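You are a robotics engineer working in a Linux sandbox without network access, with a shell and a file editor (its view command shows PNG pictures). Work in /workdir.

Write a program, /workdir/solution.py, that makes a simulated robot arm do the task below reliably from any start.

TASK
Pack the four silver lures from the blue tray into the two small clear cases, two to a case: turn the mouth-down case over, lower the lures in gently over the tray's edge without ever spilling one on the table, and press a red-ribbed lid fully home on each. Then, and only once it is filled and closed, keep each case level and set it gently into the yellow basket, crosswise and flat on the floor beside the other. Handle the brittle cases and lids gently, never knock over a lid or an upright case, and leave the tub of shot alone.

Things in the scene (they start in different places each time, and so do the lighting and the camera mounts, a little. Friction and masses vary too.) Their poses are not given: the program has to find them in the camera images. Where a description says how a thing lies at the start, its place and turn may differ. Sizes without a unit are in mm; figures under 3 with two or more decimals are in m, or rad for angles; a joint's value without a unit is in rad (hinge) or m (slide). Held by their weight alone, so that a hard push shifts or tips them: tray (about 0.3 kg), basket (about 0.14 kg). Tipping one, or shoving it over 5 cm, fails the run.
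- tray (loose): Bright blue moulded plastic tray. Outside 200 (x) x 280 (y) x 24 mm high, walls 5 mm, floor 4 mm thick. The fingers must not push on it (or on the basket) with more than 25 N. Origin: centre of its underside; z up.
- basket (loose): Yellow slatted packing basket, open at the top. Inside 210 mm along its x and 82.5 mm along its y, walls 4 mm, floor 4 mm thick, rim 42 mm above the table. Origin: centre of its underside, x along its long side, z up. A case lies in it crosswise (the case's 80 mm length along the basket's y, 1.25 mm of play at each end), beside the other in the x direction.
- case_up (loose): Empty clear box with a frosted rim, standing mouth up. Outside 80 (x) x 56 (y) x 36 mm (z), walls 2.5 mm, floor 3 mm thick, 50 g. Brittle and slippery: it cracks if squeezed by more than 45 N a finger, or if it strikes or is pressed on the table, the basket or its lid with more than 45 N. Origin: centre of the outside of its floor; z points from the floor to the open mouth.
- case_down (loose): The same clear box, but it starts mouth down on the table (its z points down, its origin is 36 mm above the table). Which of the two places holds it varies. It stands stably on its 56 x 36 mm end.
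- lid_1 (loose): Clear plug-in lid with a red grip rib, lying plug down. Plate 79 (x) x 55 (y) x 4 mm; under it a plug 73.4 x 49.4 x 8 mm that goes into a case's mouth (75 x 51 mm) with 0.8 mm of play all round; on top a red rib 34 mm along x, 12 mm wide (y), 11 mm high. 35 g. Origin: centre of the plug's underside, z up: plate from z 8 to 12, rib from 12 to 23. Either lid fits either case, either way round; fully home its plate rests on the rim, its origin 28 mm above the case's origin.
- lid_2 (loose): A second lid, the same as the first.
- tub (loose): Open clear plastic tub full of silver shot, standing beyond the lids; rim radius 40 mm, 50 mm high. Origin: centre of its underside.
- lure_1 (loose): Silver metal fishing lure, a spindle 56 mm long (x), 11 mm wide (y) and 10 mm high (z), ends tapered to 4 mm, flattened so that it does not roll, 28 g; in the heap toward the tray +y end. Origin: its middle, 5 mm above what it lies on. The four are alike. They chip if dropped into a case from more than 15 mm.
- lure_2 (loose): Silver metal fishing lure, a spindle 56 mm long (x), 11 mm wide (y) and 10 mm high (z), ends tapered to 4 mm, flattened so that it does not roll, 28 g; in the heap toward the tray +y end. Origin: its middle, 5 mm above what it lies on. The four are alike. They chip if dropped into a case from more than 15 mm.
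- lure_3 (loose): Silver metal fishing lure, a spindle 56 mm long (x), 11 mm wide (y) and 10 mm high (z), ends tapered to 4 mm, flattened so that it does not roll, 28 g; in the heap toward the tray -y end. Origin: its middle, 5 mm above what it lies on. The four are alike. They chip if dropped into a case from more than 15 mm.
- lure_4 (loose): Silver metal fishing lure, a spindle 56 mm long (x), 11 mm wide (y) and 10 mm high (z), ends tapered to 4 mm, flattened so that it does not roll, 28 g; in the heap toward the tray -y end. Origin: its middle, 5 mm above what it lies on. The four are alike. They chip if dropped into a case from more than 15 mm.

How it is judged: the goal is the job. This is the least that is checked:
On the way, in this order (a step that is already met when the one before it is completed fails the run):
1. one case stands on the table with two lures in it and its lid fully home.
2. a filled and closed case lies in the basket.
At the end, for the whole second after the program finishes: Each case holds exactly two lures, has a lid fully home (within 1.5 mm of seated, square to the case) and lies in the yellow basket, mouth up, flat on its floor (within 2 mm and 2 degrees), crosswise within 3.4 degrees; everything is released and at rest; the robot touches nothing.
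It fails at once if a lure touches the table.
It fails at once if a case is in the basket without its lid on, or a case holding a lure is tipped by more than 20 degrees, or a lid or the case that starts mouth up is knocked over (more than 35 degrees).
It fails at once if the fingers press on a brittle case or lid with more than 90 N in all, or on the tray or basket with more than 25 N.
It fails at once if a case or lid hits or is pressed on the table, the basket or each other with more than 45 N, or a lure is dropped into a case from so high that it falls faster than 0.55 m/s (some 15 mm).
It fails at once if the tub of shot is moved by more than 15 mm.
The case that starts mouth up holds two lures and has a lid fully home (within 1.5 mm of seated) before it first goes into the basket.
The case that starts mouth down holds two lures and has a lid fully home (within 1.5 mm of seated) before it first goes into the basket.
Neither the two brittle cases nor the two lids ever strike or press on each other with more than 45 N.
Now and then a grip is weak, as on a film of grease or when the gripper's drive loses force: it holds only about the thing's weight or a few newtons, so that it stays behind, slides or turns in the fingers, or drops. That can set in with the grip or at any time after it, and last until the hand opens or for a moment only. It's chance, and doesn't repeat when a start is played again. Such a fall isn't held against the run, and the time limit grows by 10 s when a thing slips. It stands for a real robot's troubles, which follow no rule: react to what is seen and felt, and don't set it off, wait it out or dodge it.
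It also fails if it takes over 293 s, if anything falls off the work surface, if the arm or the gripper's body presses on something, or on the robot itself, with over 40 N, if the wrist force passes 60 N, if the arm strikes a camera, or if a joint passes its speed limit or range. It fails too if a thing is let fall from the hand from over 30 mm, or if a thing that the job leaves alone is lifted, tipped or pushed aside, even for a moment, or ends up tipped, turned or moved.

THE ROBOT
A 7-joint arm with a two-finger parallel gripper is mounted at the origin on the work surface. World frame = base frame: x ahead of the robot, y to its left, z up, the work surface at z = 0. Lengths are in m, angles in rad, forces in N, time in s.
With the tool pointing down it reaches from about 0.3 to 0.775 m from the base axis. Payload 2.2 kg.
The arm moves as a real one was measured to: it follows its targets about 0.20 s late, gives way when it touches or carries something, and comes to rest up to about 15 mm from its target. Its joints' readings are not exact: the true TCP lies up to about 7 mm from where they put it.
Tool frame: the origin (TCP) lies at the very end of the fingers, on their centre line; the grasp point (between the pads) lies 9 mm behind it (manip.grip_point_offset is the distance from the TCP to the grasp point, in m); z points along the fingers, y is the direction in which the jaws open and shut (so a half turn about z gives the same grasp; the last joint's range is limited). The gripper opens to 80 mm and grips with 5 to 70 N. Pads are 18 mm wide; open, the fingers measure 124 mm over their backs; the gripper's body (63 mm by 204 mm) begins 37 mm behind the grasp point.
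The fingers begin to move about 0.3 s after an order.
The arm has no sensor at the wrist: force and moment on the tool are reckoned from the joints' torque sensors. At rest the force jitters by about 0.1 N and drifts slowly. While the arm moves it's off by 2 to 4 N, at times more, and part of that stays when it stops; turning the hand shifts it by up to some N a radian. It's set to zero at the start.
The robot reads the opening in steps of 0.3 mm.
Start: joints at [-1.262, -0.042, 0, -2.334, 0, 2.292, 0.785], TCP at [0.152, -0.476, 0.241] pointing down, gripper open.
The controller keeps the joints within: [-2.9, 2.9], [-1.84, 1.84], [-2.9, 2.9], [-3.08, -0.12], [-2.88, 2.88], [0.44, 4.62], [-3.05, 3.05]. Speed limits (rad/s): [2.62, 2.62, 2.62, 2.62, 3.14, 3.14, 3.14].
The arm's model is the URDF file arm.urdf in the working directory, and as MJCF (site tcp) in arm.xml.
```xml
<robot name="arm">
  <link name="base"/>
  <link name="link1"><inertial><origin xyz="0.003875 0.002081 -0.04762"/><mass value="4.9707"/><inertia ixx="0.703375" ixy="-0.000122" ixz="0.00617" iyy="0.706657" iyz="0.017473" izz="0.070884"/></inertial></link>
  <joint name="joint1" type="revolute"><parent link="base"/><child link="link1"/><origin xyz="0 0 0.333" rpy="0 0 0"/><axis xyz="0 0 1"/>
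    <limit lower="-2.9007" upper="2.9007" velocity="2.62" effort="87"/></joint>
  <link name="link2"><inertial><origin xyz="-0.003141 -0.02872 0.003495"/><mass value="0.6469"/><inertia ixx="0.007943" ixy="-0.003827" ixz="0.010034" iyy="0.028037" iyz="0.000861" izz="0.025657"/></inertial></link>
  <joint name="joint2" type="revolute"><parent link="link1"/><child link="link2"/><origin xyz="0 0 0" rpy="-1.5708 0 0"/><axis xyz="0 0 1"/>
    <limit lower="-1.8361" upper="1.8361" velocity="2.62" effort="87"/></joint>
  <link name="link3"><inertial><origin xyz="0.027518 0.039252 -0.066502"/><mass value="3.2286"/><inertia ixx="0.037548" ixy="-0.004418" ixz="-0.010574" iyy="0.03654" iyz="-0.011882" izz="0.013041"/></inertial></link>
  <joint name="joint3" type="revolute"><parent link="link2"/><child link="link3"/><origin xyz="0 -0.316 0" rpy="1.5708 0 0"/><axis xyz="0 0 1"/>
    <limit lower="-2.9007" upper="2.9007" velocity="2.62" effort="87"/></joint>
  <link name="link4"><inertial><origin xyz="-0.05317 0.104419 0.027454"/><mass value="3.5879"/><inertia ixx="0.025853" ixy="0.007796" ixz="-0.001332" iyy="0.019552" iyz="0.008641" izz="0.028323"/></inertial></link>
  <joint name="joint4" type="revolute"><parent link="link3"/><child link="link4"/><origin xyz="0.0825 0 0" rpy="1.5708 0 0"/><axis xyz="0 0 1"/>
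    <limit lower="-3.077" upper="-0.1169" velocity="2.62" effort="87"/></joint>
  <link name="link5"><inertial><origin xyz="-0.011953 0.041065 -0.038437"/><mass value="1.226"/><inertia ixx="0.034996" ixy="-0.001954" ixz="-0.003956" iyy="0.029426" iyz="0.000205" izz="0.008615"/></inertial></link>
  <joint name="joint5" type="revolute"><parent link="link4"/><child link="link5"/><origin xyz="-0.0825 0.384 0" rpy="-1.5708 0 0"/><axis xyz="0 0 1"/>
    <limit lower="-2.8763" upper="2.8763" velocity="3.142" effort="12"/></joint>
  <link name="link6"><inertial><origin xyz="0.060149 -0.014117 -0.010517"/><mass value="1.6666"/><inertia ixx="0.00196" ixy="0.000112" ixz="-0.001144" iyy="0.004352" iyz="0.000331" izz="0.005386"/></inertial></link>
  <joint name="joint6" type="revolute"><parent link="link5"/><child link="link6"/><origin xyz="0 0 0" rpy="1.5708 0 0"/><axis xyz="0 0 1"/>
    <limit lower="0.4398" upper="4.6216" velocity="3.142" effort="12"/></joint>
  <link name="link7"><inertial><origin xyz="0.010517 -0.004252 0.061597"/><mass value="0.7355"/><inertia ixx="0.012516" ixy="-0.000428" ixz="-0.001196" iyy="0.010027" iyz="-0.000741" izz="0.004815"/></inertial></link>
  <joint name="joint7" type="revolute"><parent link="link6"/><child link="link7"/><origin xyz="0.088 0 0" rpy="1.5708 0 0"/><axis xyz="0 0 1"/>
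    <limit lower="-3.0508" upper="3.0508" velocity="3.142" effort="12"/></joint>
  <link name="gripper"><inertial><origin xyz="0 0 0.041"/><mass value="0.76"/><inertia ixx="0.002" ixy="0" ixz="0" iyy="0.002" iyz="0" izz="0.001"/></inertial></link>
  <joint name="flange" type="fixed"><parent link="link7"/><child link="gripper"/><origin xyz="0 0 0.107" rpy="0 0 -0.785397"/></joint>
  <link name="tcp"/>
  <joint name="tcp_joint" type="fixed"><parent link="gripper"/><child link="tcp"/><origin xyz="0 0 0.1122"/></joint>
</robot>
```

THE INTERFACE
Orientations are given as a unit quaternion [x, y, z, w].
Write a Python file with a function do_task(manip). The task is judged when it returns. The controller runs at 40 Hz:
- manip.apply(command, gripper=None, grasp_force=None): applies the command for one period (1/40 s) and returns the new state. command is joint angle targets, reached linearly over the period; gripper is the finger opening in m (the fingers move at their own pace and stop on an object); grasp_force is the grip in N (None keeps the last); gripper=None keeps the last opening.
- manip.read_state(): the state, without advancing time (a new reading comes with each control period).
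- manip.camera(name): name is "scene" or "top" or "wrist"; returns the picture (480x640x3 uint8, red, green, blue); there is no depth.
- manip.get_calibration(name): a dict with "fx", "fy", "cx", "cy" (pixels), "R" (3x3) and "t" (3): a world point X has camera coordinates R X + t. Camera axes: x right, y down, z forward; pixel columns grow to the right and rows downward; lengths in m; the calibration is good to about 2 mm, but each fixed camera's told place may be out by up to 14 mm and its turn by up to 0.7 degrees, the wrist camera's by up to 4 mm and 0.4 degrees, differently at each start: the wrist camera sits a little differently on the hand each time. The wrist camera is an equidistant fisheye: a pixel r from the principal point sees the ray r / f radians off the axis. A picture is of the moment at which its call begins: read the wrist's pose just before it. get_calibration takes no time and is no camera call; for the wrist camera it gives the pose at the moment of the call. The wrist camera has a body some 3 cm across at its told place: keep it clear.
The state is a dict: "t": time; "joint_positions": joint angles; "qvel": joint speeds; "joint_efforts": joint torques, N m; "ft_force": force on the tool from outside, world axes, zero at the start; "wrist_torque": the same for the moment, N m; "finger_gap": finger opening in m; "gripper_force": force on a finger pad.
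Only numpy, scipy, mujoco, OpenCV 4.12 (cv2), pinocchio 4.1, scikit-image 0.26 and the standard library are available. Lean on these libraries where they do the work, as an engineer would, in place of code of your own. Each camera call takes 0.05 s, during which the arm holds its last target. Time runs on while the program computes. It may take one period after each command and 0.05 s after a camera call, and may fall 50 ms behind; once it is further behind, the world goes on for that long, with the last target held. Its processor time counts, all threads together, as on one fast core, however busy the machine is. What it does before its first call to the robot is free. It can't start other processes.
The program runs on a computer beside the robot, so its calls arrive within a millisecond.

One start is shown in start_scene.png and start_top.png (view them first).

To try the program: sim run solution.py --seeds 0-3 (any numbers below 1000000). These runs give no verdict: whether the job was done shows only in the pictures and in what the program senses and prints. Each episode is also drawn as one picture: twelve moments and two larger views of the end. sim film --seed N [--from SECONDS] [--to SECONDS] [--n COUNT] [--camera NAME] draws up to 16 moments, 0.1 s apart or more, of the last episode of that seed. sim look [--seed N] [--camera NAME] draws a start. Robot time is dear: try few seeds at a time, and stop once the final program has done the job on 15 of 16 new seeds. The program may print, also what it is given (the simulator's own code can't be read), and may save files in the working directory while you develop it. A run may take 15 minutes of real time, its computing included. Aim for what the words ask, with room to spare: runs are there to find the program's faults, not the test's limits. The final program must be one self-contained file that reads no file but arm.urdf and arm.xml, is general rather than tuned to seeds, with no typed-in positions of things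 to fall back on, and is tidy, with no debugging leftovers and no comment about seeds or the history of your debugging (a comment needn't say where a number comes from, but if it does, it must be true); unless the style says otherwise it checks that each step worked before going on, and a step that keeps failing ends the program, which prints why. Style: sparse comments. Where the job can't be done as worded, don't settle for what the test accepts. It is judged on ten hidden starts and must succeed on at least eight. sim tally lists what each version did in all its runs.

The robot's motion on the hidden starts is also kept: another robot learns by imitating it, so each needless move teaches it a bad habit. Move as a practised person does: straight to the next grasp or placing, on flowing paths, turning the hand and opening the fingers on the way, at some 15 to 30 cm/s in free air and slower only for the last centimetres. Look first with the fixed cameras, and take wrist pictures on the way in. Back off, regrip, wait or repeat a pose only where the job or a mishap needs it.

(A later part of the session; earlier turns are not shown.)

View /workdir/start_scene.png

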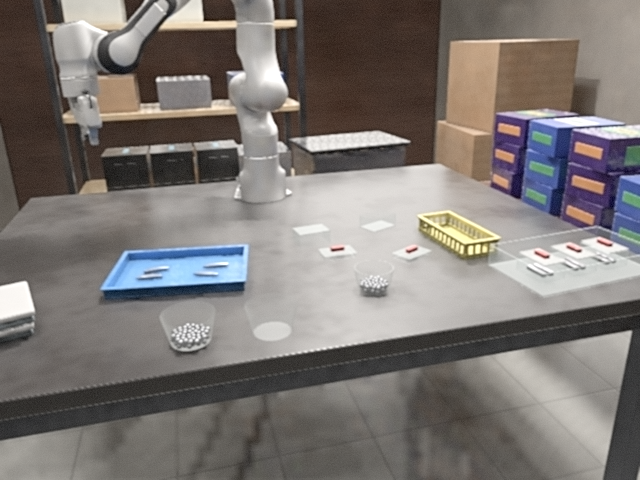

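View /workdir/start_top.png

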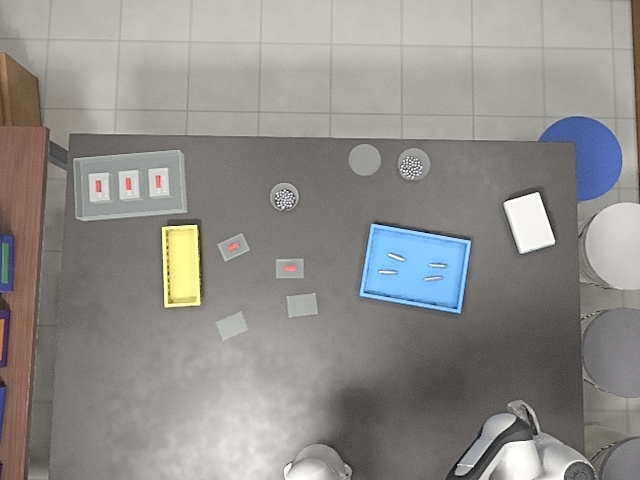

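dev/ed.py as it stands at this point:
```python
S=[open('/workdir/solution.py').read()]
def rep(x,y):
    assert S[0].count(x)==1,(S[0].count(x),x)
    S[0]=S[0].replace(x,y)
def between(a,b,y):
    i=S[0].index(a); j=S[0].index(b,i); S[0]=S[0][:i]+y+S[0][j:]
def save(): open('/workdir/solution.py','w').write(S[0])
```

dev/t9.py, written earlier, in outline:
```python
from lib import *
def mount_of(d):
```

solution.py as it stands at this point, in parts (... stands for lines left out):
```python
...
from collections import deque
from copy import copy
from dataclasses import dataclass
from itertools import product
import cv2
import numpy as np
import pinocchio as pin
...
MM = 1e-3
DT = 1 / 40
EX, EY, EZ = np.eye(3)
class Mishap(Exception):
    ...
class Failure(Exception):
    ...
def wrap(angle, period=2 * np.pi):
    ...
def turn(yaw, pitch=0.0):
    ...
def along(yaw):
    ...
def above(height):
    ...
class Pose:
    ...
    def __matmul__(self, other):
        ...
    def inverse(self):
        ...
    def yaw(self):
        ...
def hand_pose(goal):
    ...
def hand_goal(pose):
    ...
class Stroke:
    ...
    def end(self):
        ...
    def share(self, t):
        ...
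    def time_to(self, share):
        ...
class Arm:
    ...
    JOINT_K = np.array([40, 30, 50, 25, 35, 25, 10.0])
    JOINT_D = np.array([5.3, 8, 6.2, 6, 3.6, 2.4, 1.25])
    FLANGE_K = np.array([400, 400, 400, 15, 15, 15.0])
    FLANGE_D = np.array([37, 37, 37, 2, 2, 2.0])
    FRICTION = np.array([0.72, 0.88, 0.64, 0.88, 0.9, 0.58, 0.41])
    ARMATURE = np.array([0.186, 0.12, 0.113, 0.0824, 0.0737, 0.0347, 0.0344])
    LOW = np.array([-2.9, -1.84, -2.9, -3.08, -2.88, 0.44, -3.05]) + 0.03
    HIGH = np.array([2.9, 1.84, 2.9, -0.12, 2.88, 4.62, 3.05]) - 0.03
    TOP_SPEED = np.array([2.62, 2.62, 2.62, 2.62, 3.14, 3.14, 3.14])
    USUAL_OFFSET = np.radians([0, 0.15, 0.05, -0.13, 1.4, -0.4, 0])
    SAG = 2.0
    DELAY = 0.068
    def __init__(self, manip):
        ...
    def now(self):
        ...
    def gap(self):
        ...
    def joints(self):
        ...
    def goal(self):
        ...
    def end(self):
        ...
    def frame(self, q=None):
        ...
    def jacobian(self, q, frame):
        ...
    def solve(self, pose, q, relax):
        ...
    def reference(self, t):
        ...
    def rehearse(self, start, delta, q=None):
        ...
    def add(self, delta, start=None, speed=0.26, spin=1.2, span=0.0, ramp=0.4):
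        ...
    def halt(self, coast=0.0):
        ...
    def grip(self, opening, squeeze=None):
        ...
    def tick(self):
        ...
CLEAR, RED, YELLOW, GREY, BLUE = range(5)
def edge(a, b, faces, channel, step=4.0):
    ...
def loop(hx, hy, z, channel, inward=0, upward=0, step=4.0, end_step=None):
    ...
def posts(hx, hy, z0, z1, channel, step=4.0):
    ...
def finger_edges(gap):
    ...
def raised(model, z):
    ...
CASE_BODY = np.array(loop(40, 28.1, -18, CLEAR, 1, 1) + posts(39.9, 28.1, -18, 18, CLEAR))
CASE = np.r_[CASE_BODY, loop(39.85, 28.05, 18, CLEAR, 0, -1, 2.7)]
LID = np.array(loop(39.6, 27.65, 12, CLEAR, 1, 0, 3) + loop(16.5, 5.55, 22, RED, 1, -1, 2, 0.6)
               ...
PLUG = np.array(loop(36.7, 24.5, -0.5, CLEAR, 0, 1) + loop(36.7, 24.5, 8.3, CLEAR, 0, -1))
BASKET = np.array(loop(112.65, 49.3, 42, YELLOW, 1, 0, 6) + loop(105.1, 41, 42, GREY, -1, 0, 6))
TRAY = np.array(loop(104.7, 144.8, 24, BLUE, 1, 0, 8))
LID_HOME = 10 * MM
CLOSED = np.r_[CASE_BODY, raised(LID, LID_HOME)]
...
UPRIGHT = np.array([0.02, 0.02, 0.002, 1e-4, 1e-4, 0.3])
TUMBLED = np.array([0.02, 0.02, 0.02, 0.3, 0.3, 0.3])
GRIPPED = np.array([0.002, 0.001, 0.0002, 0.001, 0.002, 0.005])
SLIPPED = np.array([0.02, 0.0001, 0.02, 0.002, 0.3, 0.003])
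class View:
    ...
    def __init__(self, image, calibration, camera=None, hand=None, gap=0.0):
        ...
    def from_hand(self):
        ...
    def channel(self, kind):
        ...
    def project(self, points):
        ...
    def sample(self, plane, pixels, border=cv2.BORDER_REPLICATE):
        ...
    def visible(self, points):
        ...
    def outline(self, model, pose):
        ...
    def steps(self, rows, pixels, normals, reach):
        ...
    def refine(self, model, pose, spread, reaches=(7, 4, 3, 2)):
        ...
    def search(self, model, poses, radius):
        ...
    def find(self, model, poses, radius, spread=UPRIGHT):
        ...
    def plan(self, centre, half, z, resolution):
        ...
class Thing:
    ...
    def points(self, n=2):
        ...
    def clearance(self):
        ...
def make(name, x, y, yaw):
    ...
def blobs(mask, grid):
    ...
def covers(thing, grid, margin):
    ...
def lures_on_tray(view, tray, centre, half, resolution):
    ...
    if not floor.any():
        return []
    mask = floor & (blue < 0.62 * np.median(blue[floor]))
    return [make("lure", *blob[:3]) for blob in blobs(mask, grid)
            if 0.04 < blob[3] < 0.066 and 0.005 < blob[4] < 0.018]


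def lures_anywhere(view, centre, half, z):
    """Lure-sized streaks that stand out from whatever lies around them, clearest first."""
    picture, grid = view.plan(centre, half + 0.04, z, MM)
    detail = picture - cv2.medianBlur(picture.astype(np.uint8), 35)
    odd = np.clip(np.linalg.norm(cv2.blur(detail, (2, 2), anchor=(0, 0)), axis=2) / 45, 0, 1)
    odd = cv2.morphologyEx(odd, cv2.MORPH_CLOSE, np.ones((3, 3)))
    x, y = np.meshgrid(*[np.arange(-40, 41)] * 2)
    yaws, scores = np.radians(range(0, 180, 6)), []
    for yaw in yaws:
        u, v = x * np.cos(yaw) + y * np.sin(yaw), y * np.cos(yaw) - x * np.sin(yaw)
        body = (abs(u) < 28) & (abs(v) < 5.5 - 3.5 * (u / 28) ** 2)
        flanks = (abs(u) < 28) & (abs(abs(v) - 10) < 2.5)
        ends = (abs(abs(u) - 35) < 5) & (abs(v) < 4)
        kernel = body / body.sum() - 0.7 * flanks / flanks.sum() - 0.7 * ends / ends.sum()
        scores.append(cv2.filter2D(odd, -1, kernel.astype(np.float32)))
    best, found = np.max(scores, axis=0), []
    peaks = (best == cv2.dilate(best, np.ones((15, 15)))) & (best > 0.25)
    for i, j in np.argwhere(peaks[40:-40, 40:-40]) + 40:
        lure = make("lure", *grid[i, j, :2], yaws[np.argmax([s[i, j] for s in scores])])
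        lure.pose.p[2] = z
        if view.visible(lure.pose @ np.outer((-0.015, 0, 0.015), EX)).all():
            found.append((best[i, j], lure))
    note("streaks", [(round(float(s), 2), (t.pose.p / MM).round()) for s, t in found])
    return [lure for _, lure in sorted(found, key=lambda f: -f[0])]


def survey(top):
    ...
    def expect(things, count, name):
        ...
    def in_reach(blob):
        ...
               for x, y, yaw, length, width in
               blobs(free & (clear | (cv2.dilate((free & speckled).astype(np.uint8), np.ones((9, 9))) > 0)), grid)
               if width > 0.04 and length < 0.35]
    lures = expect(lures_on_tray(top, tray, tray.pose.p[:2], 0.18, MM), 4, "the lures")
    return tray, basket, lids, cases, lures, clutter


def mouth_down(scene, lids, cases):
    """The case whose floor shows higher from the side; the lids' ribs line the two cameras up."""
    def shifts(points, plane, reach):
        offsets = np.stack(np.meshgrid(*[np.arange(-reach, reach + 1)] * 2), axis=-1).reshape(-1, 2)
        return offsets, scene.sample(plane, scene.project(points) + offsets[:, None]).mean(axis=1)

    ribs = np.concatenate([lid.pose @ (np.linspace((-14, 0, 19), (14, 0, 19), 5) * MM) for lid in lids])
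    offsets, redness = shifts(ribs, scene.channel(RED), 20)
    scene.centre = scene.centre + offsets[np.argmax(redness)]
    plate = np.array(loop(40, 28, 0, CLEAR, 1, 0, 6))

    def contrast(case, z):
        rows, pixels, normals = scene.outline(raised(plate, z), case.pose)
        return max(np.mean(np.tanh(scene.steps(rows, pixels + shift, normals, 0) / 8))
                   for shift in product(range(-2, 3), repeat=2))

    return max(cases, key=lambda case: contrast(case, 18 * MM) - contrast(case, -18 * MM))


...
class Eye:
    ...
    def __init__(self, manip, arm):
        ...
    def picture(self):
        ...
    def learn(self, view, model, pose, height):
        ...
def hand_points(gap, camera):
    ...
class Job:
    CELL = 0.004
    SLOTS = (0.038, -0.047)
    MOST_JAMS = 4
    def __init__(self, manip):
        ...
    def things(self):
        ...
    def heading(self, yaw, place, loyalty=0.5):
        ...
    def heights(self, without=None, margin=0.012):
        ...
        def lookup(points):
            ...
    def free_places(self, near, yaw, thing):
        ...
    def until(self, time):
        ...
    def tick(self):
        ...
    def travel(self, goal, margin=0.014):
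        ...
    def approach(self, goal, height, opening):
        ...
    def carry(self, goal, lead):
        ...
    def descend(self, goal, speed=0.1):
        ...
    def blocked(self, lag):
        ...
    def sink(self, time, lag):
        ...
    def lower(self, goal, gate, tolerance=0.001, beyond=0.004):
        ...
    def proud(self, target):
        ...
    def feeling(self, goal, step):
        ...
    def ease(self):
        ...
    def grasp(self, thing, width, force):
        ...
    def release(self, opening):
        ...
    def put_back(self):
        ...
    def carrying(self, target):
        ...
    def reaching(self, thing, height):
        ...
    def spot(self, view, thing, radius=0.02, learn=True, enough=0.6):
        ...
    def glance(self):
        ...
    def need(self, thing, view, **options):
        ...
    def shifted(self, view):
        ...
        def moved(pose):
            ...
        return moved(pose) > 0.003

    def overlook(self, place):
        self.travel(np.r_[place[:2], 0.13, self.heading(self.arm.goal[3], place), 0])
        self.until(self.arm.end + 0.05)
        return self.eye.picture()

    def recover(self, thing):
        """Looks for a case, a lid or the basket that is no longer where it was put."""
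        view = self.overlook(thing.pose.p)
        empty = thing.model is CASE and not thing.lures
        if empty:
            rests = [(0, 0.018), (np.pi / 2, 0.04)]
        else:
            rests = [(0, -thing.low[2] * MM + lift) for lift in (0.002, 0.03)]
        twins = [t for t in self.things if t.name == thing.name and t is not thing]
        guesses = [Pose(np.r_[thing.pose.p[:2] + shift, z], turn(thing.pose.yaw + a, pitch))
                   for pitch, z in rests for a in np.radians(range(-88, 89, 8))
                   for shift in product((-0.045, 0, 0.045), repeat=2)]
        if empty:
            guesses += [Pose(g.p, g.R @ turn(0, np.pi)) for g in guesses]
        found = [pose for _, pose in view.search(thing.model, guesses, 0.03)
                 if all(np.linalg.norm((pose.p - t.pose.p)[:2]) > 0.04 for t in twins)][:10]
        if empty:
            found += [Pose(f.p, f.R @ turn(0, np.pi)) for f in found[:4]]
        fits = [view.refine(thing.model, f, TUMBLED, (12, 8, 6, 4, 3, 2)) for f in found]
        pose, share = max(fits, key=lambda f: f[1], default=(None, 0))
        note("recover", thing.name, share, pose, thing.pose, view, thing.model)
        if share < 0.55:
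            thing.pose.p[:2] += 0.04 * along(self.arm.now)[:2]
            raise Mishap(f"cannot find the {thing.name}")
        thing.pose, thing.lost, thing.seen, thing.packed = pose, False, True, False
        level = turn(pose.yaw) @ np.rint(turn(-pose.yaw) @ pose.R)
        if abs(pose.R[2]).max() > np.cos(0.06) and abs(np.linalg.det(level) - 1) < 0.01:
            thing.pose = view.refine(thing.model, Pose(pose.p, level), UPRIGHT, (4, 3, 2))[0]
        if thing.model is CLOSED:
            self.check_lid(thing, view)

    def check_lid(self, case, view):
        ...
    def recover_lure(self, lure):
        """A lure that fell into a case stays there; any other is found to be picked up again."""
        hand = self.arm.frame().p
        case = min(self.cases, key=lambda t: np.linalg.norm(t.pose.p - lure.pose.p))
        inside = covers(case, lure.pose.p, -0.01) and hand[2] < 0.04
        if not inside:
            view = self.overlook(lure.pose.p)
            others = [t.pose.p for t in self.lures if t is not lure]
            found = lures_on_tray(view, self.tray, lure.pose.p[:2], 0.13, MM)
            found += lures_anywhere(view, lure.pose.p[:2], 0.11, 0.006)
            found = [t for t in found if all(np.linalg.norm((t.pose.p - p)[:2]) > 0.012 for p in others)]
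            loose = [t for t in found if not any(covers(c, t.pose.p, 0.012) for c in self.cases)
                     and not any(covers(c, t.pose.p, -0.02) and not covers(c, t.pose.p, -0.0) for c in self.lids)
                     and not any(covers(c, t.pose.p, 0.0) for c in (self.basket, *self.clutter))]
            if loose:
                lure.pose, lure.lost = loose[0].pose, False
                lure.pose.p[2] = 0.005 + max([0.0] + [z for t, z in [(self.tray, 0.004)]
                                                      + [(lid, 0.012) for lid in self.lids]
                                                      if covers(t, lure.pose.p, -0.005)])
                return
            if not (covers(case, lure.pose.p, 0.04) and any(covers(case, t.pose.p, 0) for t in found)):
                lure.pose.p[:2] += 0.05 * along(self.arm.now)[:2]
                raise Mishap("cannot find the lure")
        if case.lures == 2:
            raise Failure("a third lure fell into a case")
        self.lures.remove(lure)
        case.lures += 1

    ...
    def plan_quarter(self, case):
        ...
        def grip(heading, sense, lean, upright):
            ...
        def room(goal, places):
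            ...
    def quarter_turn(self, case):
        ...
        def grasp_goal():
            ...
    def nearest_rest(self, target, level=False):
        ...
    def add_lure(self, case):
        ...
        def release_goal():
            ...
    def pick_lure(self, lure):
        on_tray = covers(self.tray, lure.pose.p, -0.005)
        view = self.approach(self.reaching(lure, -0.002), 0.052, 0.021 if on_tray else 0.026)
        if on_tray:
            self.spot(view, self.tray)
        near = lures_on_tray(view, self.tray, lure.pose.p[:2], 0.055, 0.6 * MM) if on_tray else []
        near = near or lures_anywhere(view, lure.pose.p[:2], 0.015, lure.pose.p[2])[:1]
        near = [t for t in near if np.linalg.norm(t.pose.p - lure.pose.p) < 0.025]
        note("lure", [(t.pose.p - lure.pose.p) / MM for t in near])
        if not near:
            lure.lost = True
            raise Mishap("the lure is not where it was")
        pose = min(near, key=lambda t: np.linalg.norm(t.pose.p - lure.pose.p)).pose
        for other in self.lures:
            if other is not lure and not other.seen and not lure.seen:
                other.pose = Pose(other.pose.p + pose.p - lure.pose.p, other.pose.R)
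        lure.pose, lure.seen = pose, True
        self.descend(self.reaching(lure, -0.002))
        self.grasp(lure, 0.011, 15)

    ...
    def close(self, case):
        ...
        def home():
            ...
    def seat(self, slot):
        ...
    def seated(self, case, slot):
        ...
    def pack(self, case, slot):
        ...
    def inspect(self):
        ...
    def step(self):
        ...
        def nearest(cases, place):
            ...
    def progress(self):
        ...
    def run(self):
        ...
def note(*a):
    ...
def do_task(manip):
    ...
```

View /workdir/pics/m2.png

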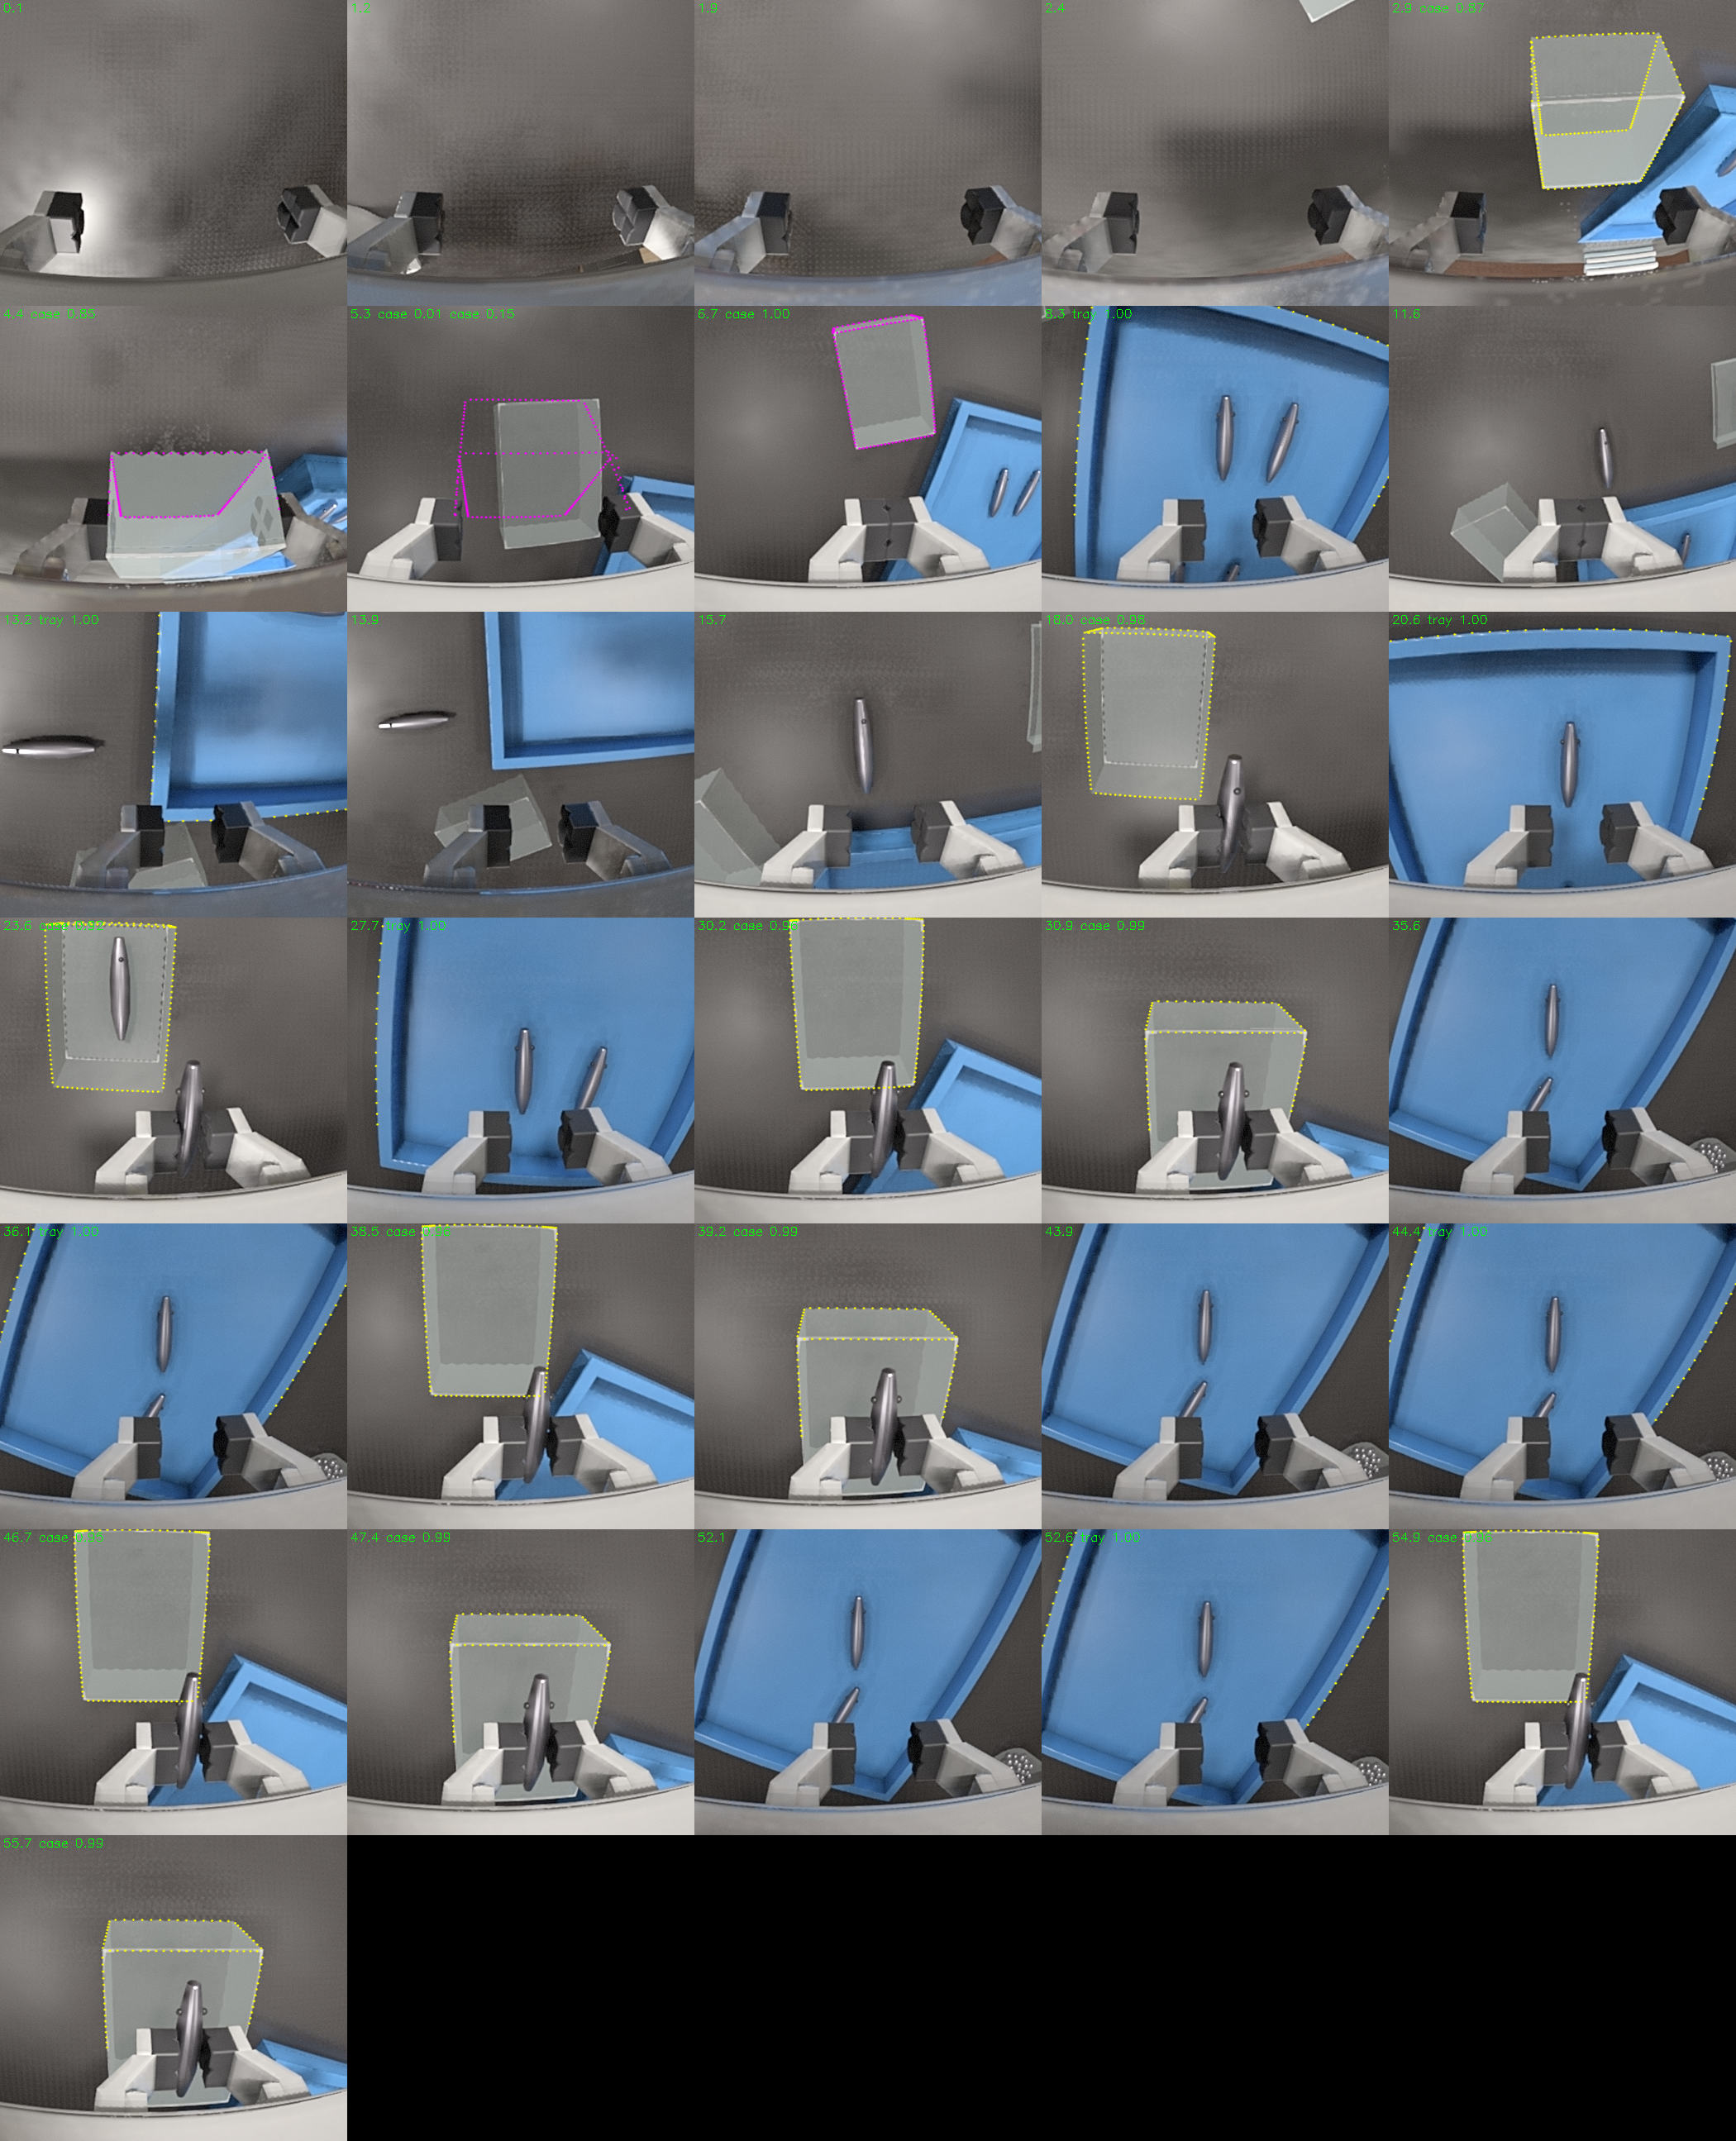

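```bash
cd /workdir/dev; python3 - <<'E'
from ed import *
rep('''def mouth_down(scene''','''def open_side(view, pose):
    """`pose`, turned so that the case's mouth is where the picture shows it. Across the edge
    between a wall and the open mouth there is one layer of plastic less; at the floor there is not."""
    if (pose.inverse @ view.camera.p)[2] < 0:
        pose = Pose(pose.p, pose.R @ turn(0, np.pi))
    eye = (pose.inverse @ view.camera.p) / MM
    end = 40 * np.sign(eye[0])
    spots = np.array([[(x, y, z) for y in range(-16, 17, 2) for x, z in places] for places in (
        [(end, 18 - d) for d in (9, 12, 15, 18)], [(end * (1 - d / 40), 18) for d in (3, 4, 5, 6)],
        [(end * (1 + d / 40), -18 - d) for d in (3, 4, 5, 6)])])
    wall, face, outside = np.median(view.sample(view.channel(CLEAR), view.project(pose @ (spots * MM))), axis=1)
    note("mouth", eye, round(wall), round(face), round(outside))
    return pose if wall - face > 0.15 * abs(wall - outside) else Pose(pose.p, pose.R @ turn(0, np.pi))


def mouth_down(scene''')
rep('''    def recover(self, thing):''','''    def find_mouth(self, case):
        yaw = self.heading(case.pose.yaw, case.pose.p)
        self.travel(np.r_[(case.pose.p + 0.02 * along(yaw))[:2], case.pose.p[2] + 0.075, yaw, 0])
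        self.until(self.arm.end)
        view = self.eye.picture()
        fits = [view.find(CASE, [Pose(case.pose.p, case.pose.R @ turn(0, a))], 0.005) for a in (0, np.pi)]
        case.pose = open_side(view, max(fits, key=lambda f: f[1])[0])

    def recover(self, thing):''')
rep('''        if thing.model is CLOSED:
            self.check_lid''','''        if empty:
            self.find_mouth(thing)
        elif thing.model is CLOSED:
            self.check_lid''')
rep("def lures_anywhere(view, centre, half, z):","def lures_anywhere(view, centre, half, z, enough):")
rep("(best > 0.25)","(best > enough)")
rep("lures_anywhere(view, lure.pose.p[:2], 0.015, lure.pose.p[2])","lures_anywhere(view, lure.pose.p[:2], 0.015, lure.pose.p[2], 0.3)")
between("            view = self.overlook(lure.pose.p)","            if loose:",'''            view = self.overlook(lure.pose.p)
            others = [t.pose.p for t in self.lures if t is not lure]
            found = [t for t in lures_anywhere(view, lure.pose.p[:2], 0.12, 0.007, 0.4)
                     if all(np.linalg.norm((t.pose.p - p)[:2]) > 0.012 for p in others)]
            loose = [t for t in found if not any(
                covers(c, t.pose.p, 0.004) for c in (*self.cases, self.basket, *self.clutter))]
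''')
rep('''        if view.visible(lure.pose @ np.outer((-0.015, 0, 0.015), EX)).all():
            found''','''        spine = lure.pose @ np.outer(np.linspace(-0.015, 0.015, 7), EX)
        red, green, blue = view.sample(view.image, view.project(spine[None]))[0].mean(axis=0)
        if view.visible(spine).all() and abs(red - green) < 25 and abs(blue - red) < 45:
            found''')
save()
E
cd ..; cat > dev/t11.py <<'E'
from t9 import *
def note(*a): print('   ',*a[1:],end=' ')
import t9,lib; lib.note=note
def run(f,items,off=Arm.USUAL_OFFSET):
    d=pickle.load(open('data/%s.pkl'%f,'rb')); mt=mount_of(d)
    for t,c,truth in items:
        w=min(d['pics'],key=lambda p:abs(p['st']['t']-t)); v=wv(w['im'],w['cal'],dict(w['st'],joint_positions=w['st']['joint_positions']+off),mt)
        z=.04 if 'stand' in truth else .018
        q,s=v.find(CASE,[P(*c,z,v.hand.yaw+a,b+(z>.03)*np.pi/2) for a in np.arange(-.3,.3,.05) for b in (0,np.pi)],.015); r=open_side(v,q); print(f,t,truth,round(s,2),r.R[:,2].round())
run('run_26658',[(30.9,(.456,-.04),'down'),(2.9,(.456,-.06),'down'),(39.2,(.456,-.04),'down')])
run('ex1_19073',[(7.9,(.629,.071),'up'),(9.5,(.629,.071),'up'),(12.2,(.447,.046),'down'),(13.7,(.447,.046),'down')])
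run('run_7898',[(40.9,(.503,.121),'up'),(54.6,(.503,.121),'up'),(9,(.52,.101),'stand')])
run('good0',[(38.6,(.446,.046),'up'),(8.2,(.446,.045),'stand')])
run('run_5039',[(3.1,(.4785,.0285),'down'),(8.7,(.477,.025),'stand'),(43.3,(.48,.0246),'up')])
for f in sorted(glob.glob('data/s_*')):
    d=pickle.load(open(f,'rb')); top=View(d['top'],d['top_cal']); sc=View(d['scene'],d['scene_cal']); tray,bk,lids,cases,lures,cl=survey(top)
    import builtins; sv=[]
    def mx(*a,**k):
        if 'key' in k: sv.append([round(float(k['key'](c)),2) for c in a[0]])
        return builtins.max(*a,**k)
    lib.max=mx; mouth_down(sc,lids,cases); del lib.max; print(sv[-1],end=' ')
E
python3 dev/t11.py
```

```text
    [-77.39 -18.89 111.33] 155 147 84 run_26658 30.9 down 0.99 [ 0. -0. -1.]
    [-124.23  -21.95   80.63] 151 171 86 run_26658 2.9 down 0.93 [ 0.  0. -1.]
    [-77.93 -18.67 111.63] 155 148 85 run_26658 39.2 down 0.99 [ 0. -0. -1.]
    [-80.86 -18.65 200.58] 178 153 88 ex1_19073 7.9 up 1.0 [0. 0. 1.]
    [-80.2  -19.01 131.58] 179 154 87 ex1_19073 9.5 up 1.0 [0. 0. 1.]
    [-86.1  -11.19 194.83] 166 161 93 ex1_19073 12.2 down 0.99 [ 0.  0. -1.]
    [-82.61 -18.96 129.41] 159 159 91 ex1_19073 13.7 down 0.96 [ 0. -0. -1.]
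    [-71.29 -17.03  96.72] 169 149 84 run_7898 40.9 up 0.89 [-0.  0.  1.]
    [-75.93  -8.09 153.65] 167 148 84 run_7898 54.6 up 0.92 [-0.  0.  1.]
    [ 73.78  -0.93 107.48] 203 132 60 run_7898 9 stand 0.69 [-1.  1. -0.]
    [-88.75 -16.62 153.65] 158 115 89 good0 38.6 up 0.95 [-0.  0.  1.]
    [128.77  -6.42  46.45] 140 162 184 good0 8.2 stand 0.97 [-0. -1. -0.]
    [-126.56   -5.11   75.8 ] 150 171 87 run_5039 3.1 down 0.89 [ 0.  0. -1.]
    [ 75.4   -4.45 112.48] 239 173 123 run_5039 8.7 stand 0.7 [-0.  1. -0.]
    [-71.54 -11.54 156.7 ] 181 143 73 run_5039 43.3 up 0.92 [-0. -0.  1.]
[-1.05, 0.91] [0.73, -0.58] [0.74, -0.66] [0.62, -0.68] [-0.72, 0.8] [0.92, -0.84] [0.24, -0.66] [0.7, -0.52] [0.64, -0.46] [0.92, -0.85] [-0.62, 0.65] [-0.72, 0.84]
```

```bash
cd /workdir; cp solution.py /tmp/s.py; sed -i 's/wall, face, outside = np.median(view.sample(view.channel(CLEAR), view.project(pose @ (spots \* MM))), axis=1)/wall, face, outside = np.mean(view.sample(-10*view.channel(RED), view.project(pose @ (spots * MM))), axis=1)/' solution.py; python3 dev/t11.py | head -15 | awk '{print}' | sed 's/.*\] \([-0-9]* [-0-9]* [-0-9]*\) [a-z]/\1 /'; cp /tmp/s.py solution.py
```

```text
34 28 -45 un_26658 30.9 down 0.99 [ 0. -0. -1.]
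18 50 -55 un_26658 2.9 down 0.93 [ 0.  0. -1.]
34 28 -45 un_26658 39.2 down 0.99 [ 0. -0. -1.]
38 20 -46 x1_19073 7.9 up 1.0 [0. 0. 1.]
42 21 -44 x1_19073 9.5 up 1.0 [0. 0. 1.]
25 20 -48 x1_19073 12.2 down 0.99 [ 0.  0. -1.]
25 23 -45 x1_19073 13.7 down 0.96 [ 0. -0. -1.]
36 9 -54 un_7898 40.9 up 0.89 [-0.  0.  1.]
35 10 -54 un_7898 54.6 up 0.92 [-0.  0.  1.]
59 13 -93 un_7898 9 stand 0.69 [-1.  1. -0.]
25 -7 -47 ood0 38.6 up 0.95 [-0.  0.  1.]
24 52 -35 ood0 8.2 stand 0.97 [-0. -1. -0.]
18 46 -50 un_5039 3.1 down 0.89 [ 0.  0. -1.]
207 69 16 un_5039 8.7 stand 0.7 [-0.  1. -0.]
55 23 -46 un_5039 43.3 up 0.92 [-0. -0.  1.]
```

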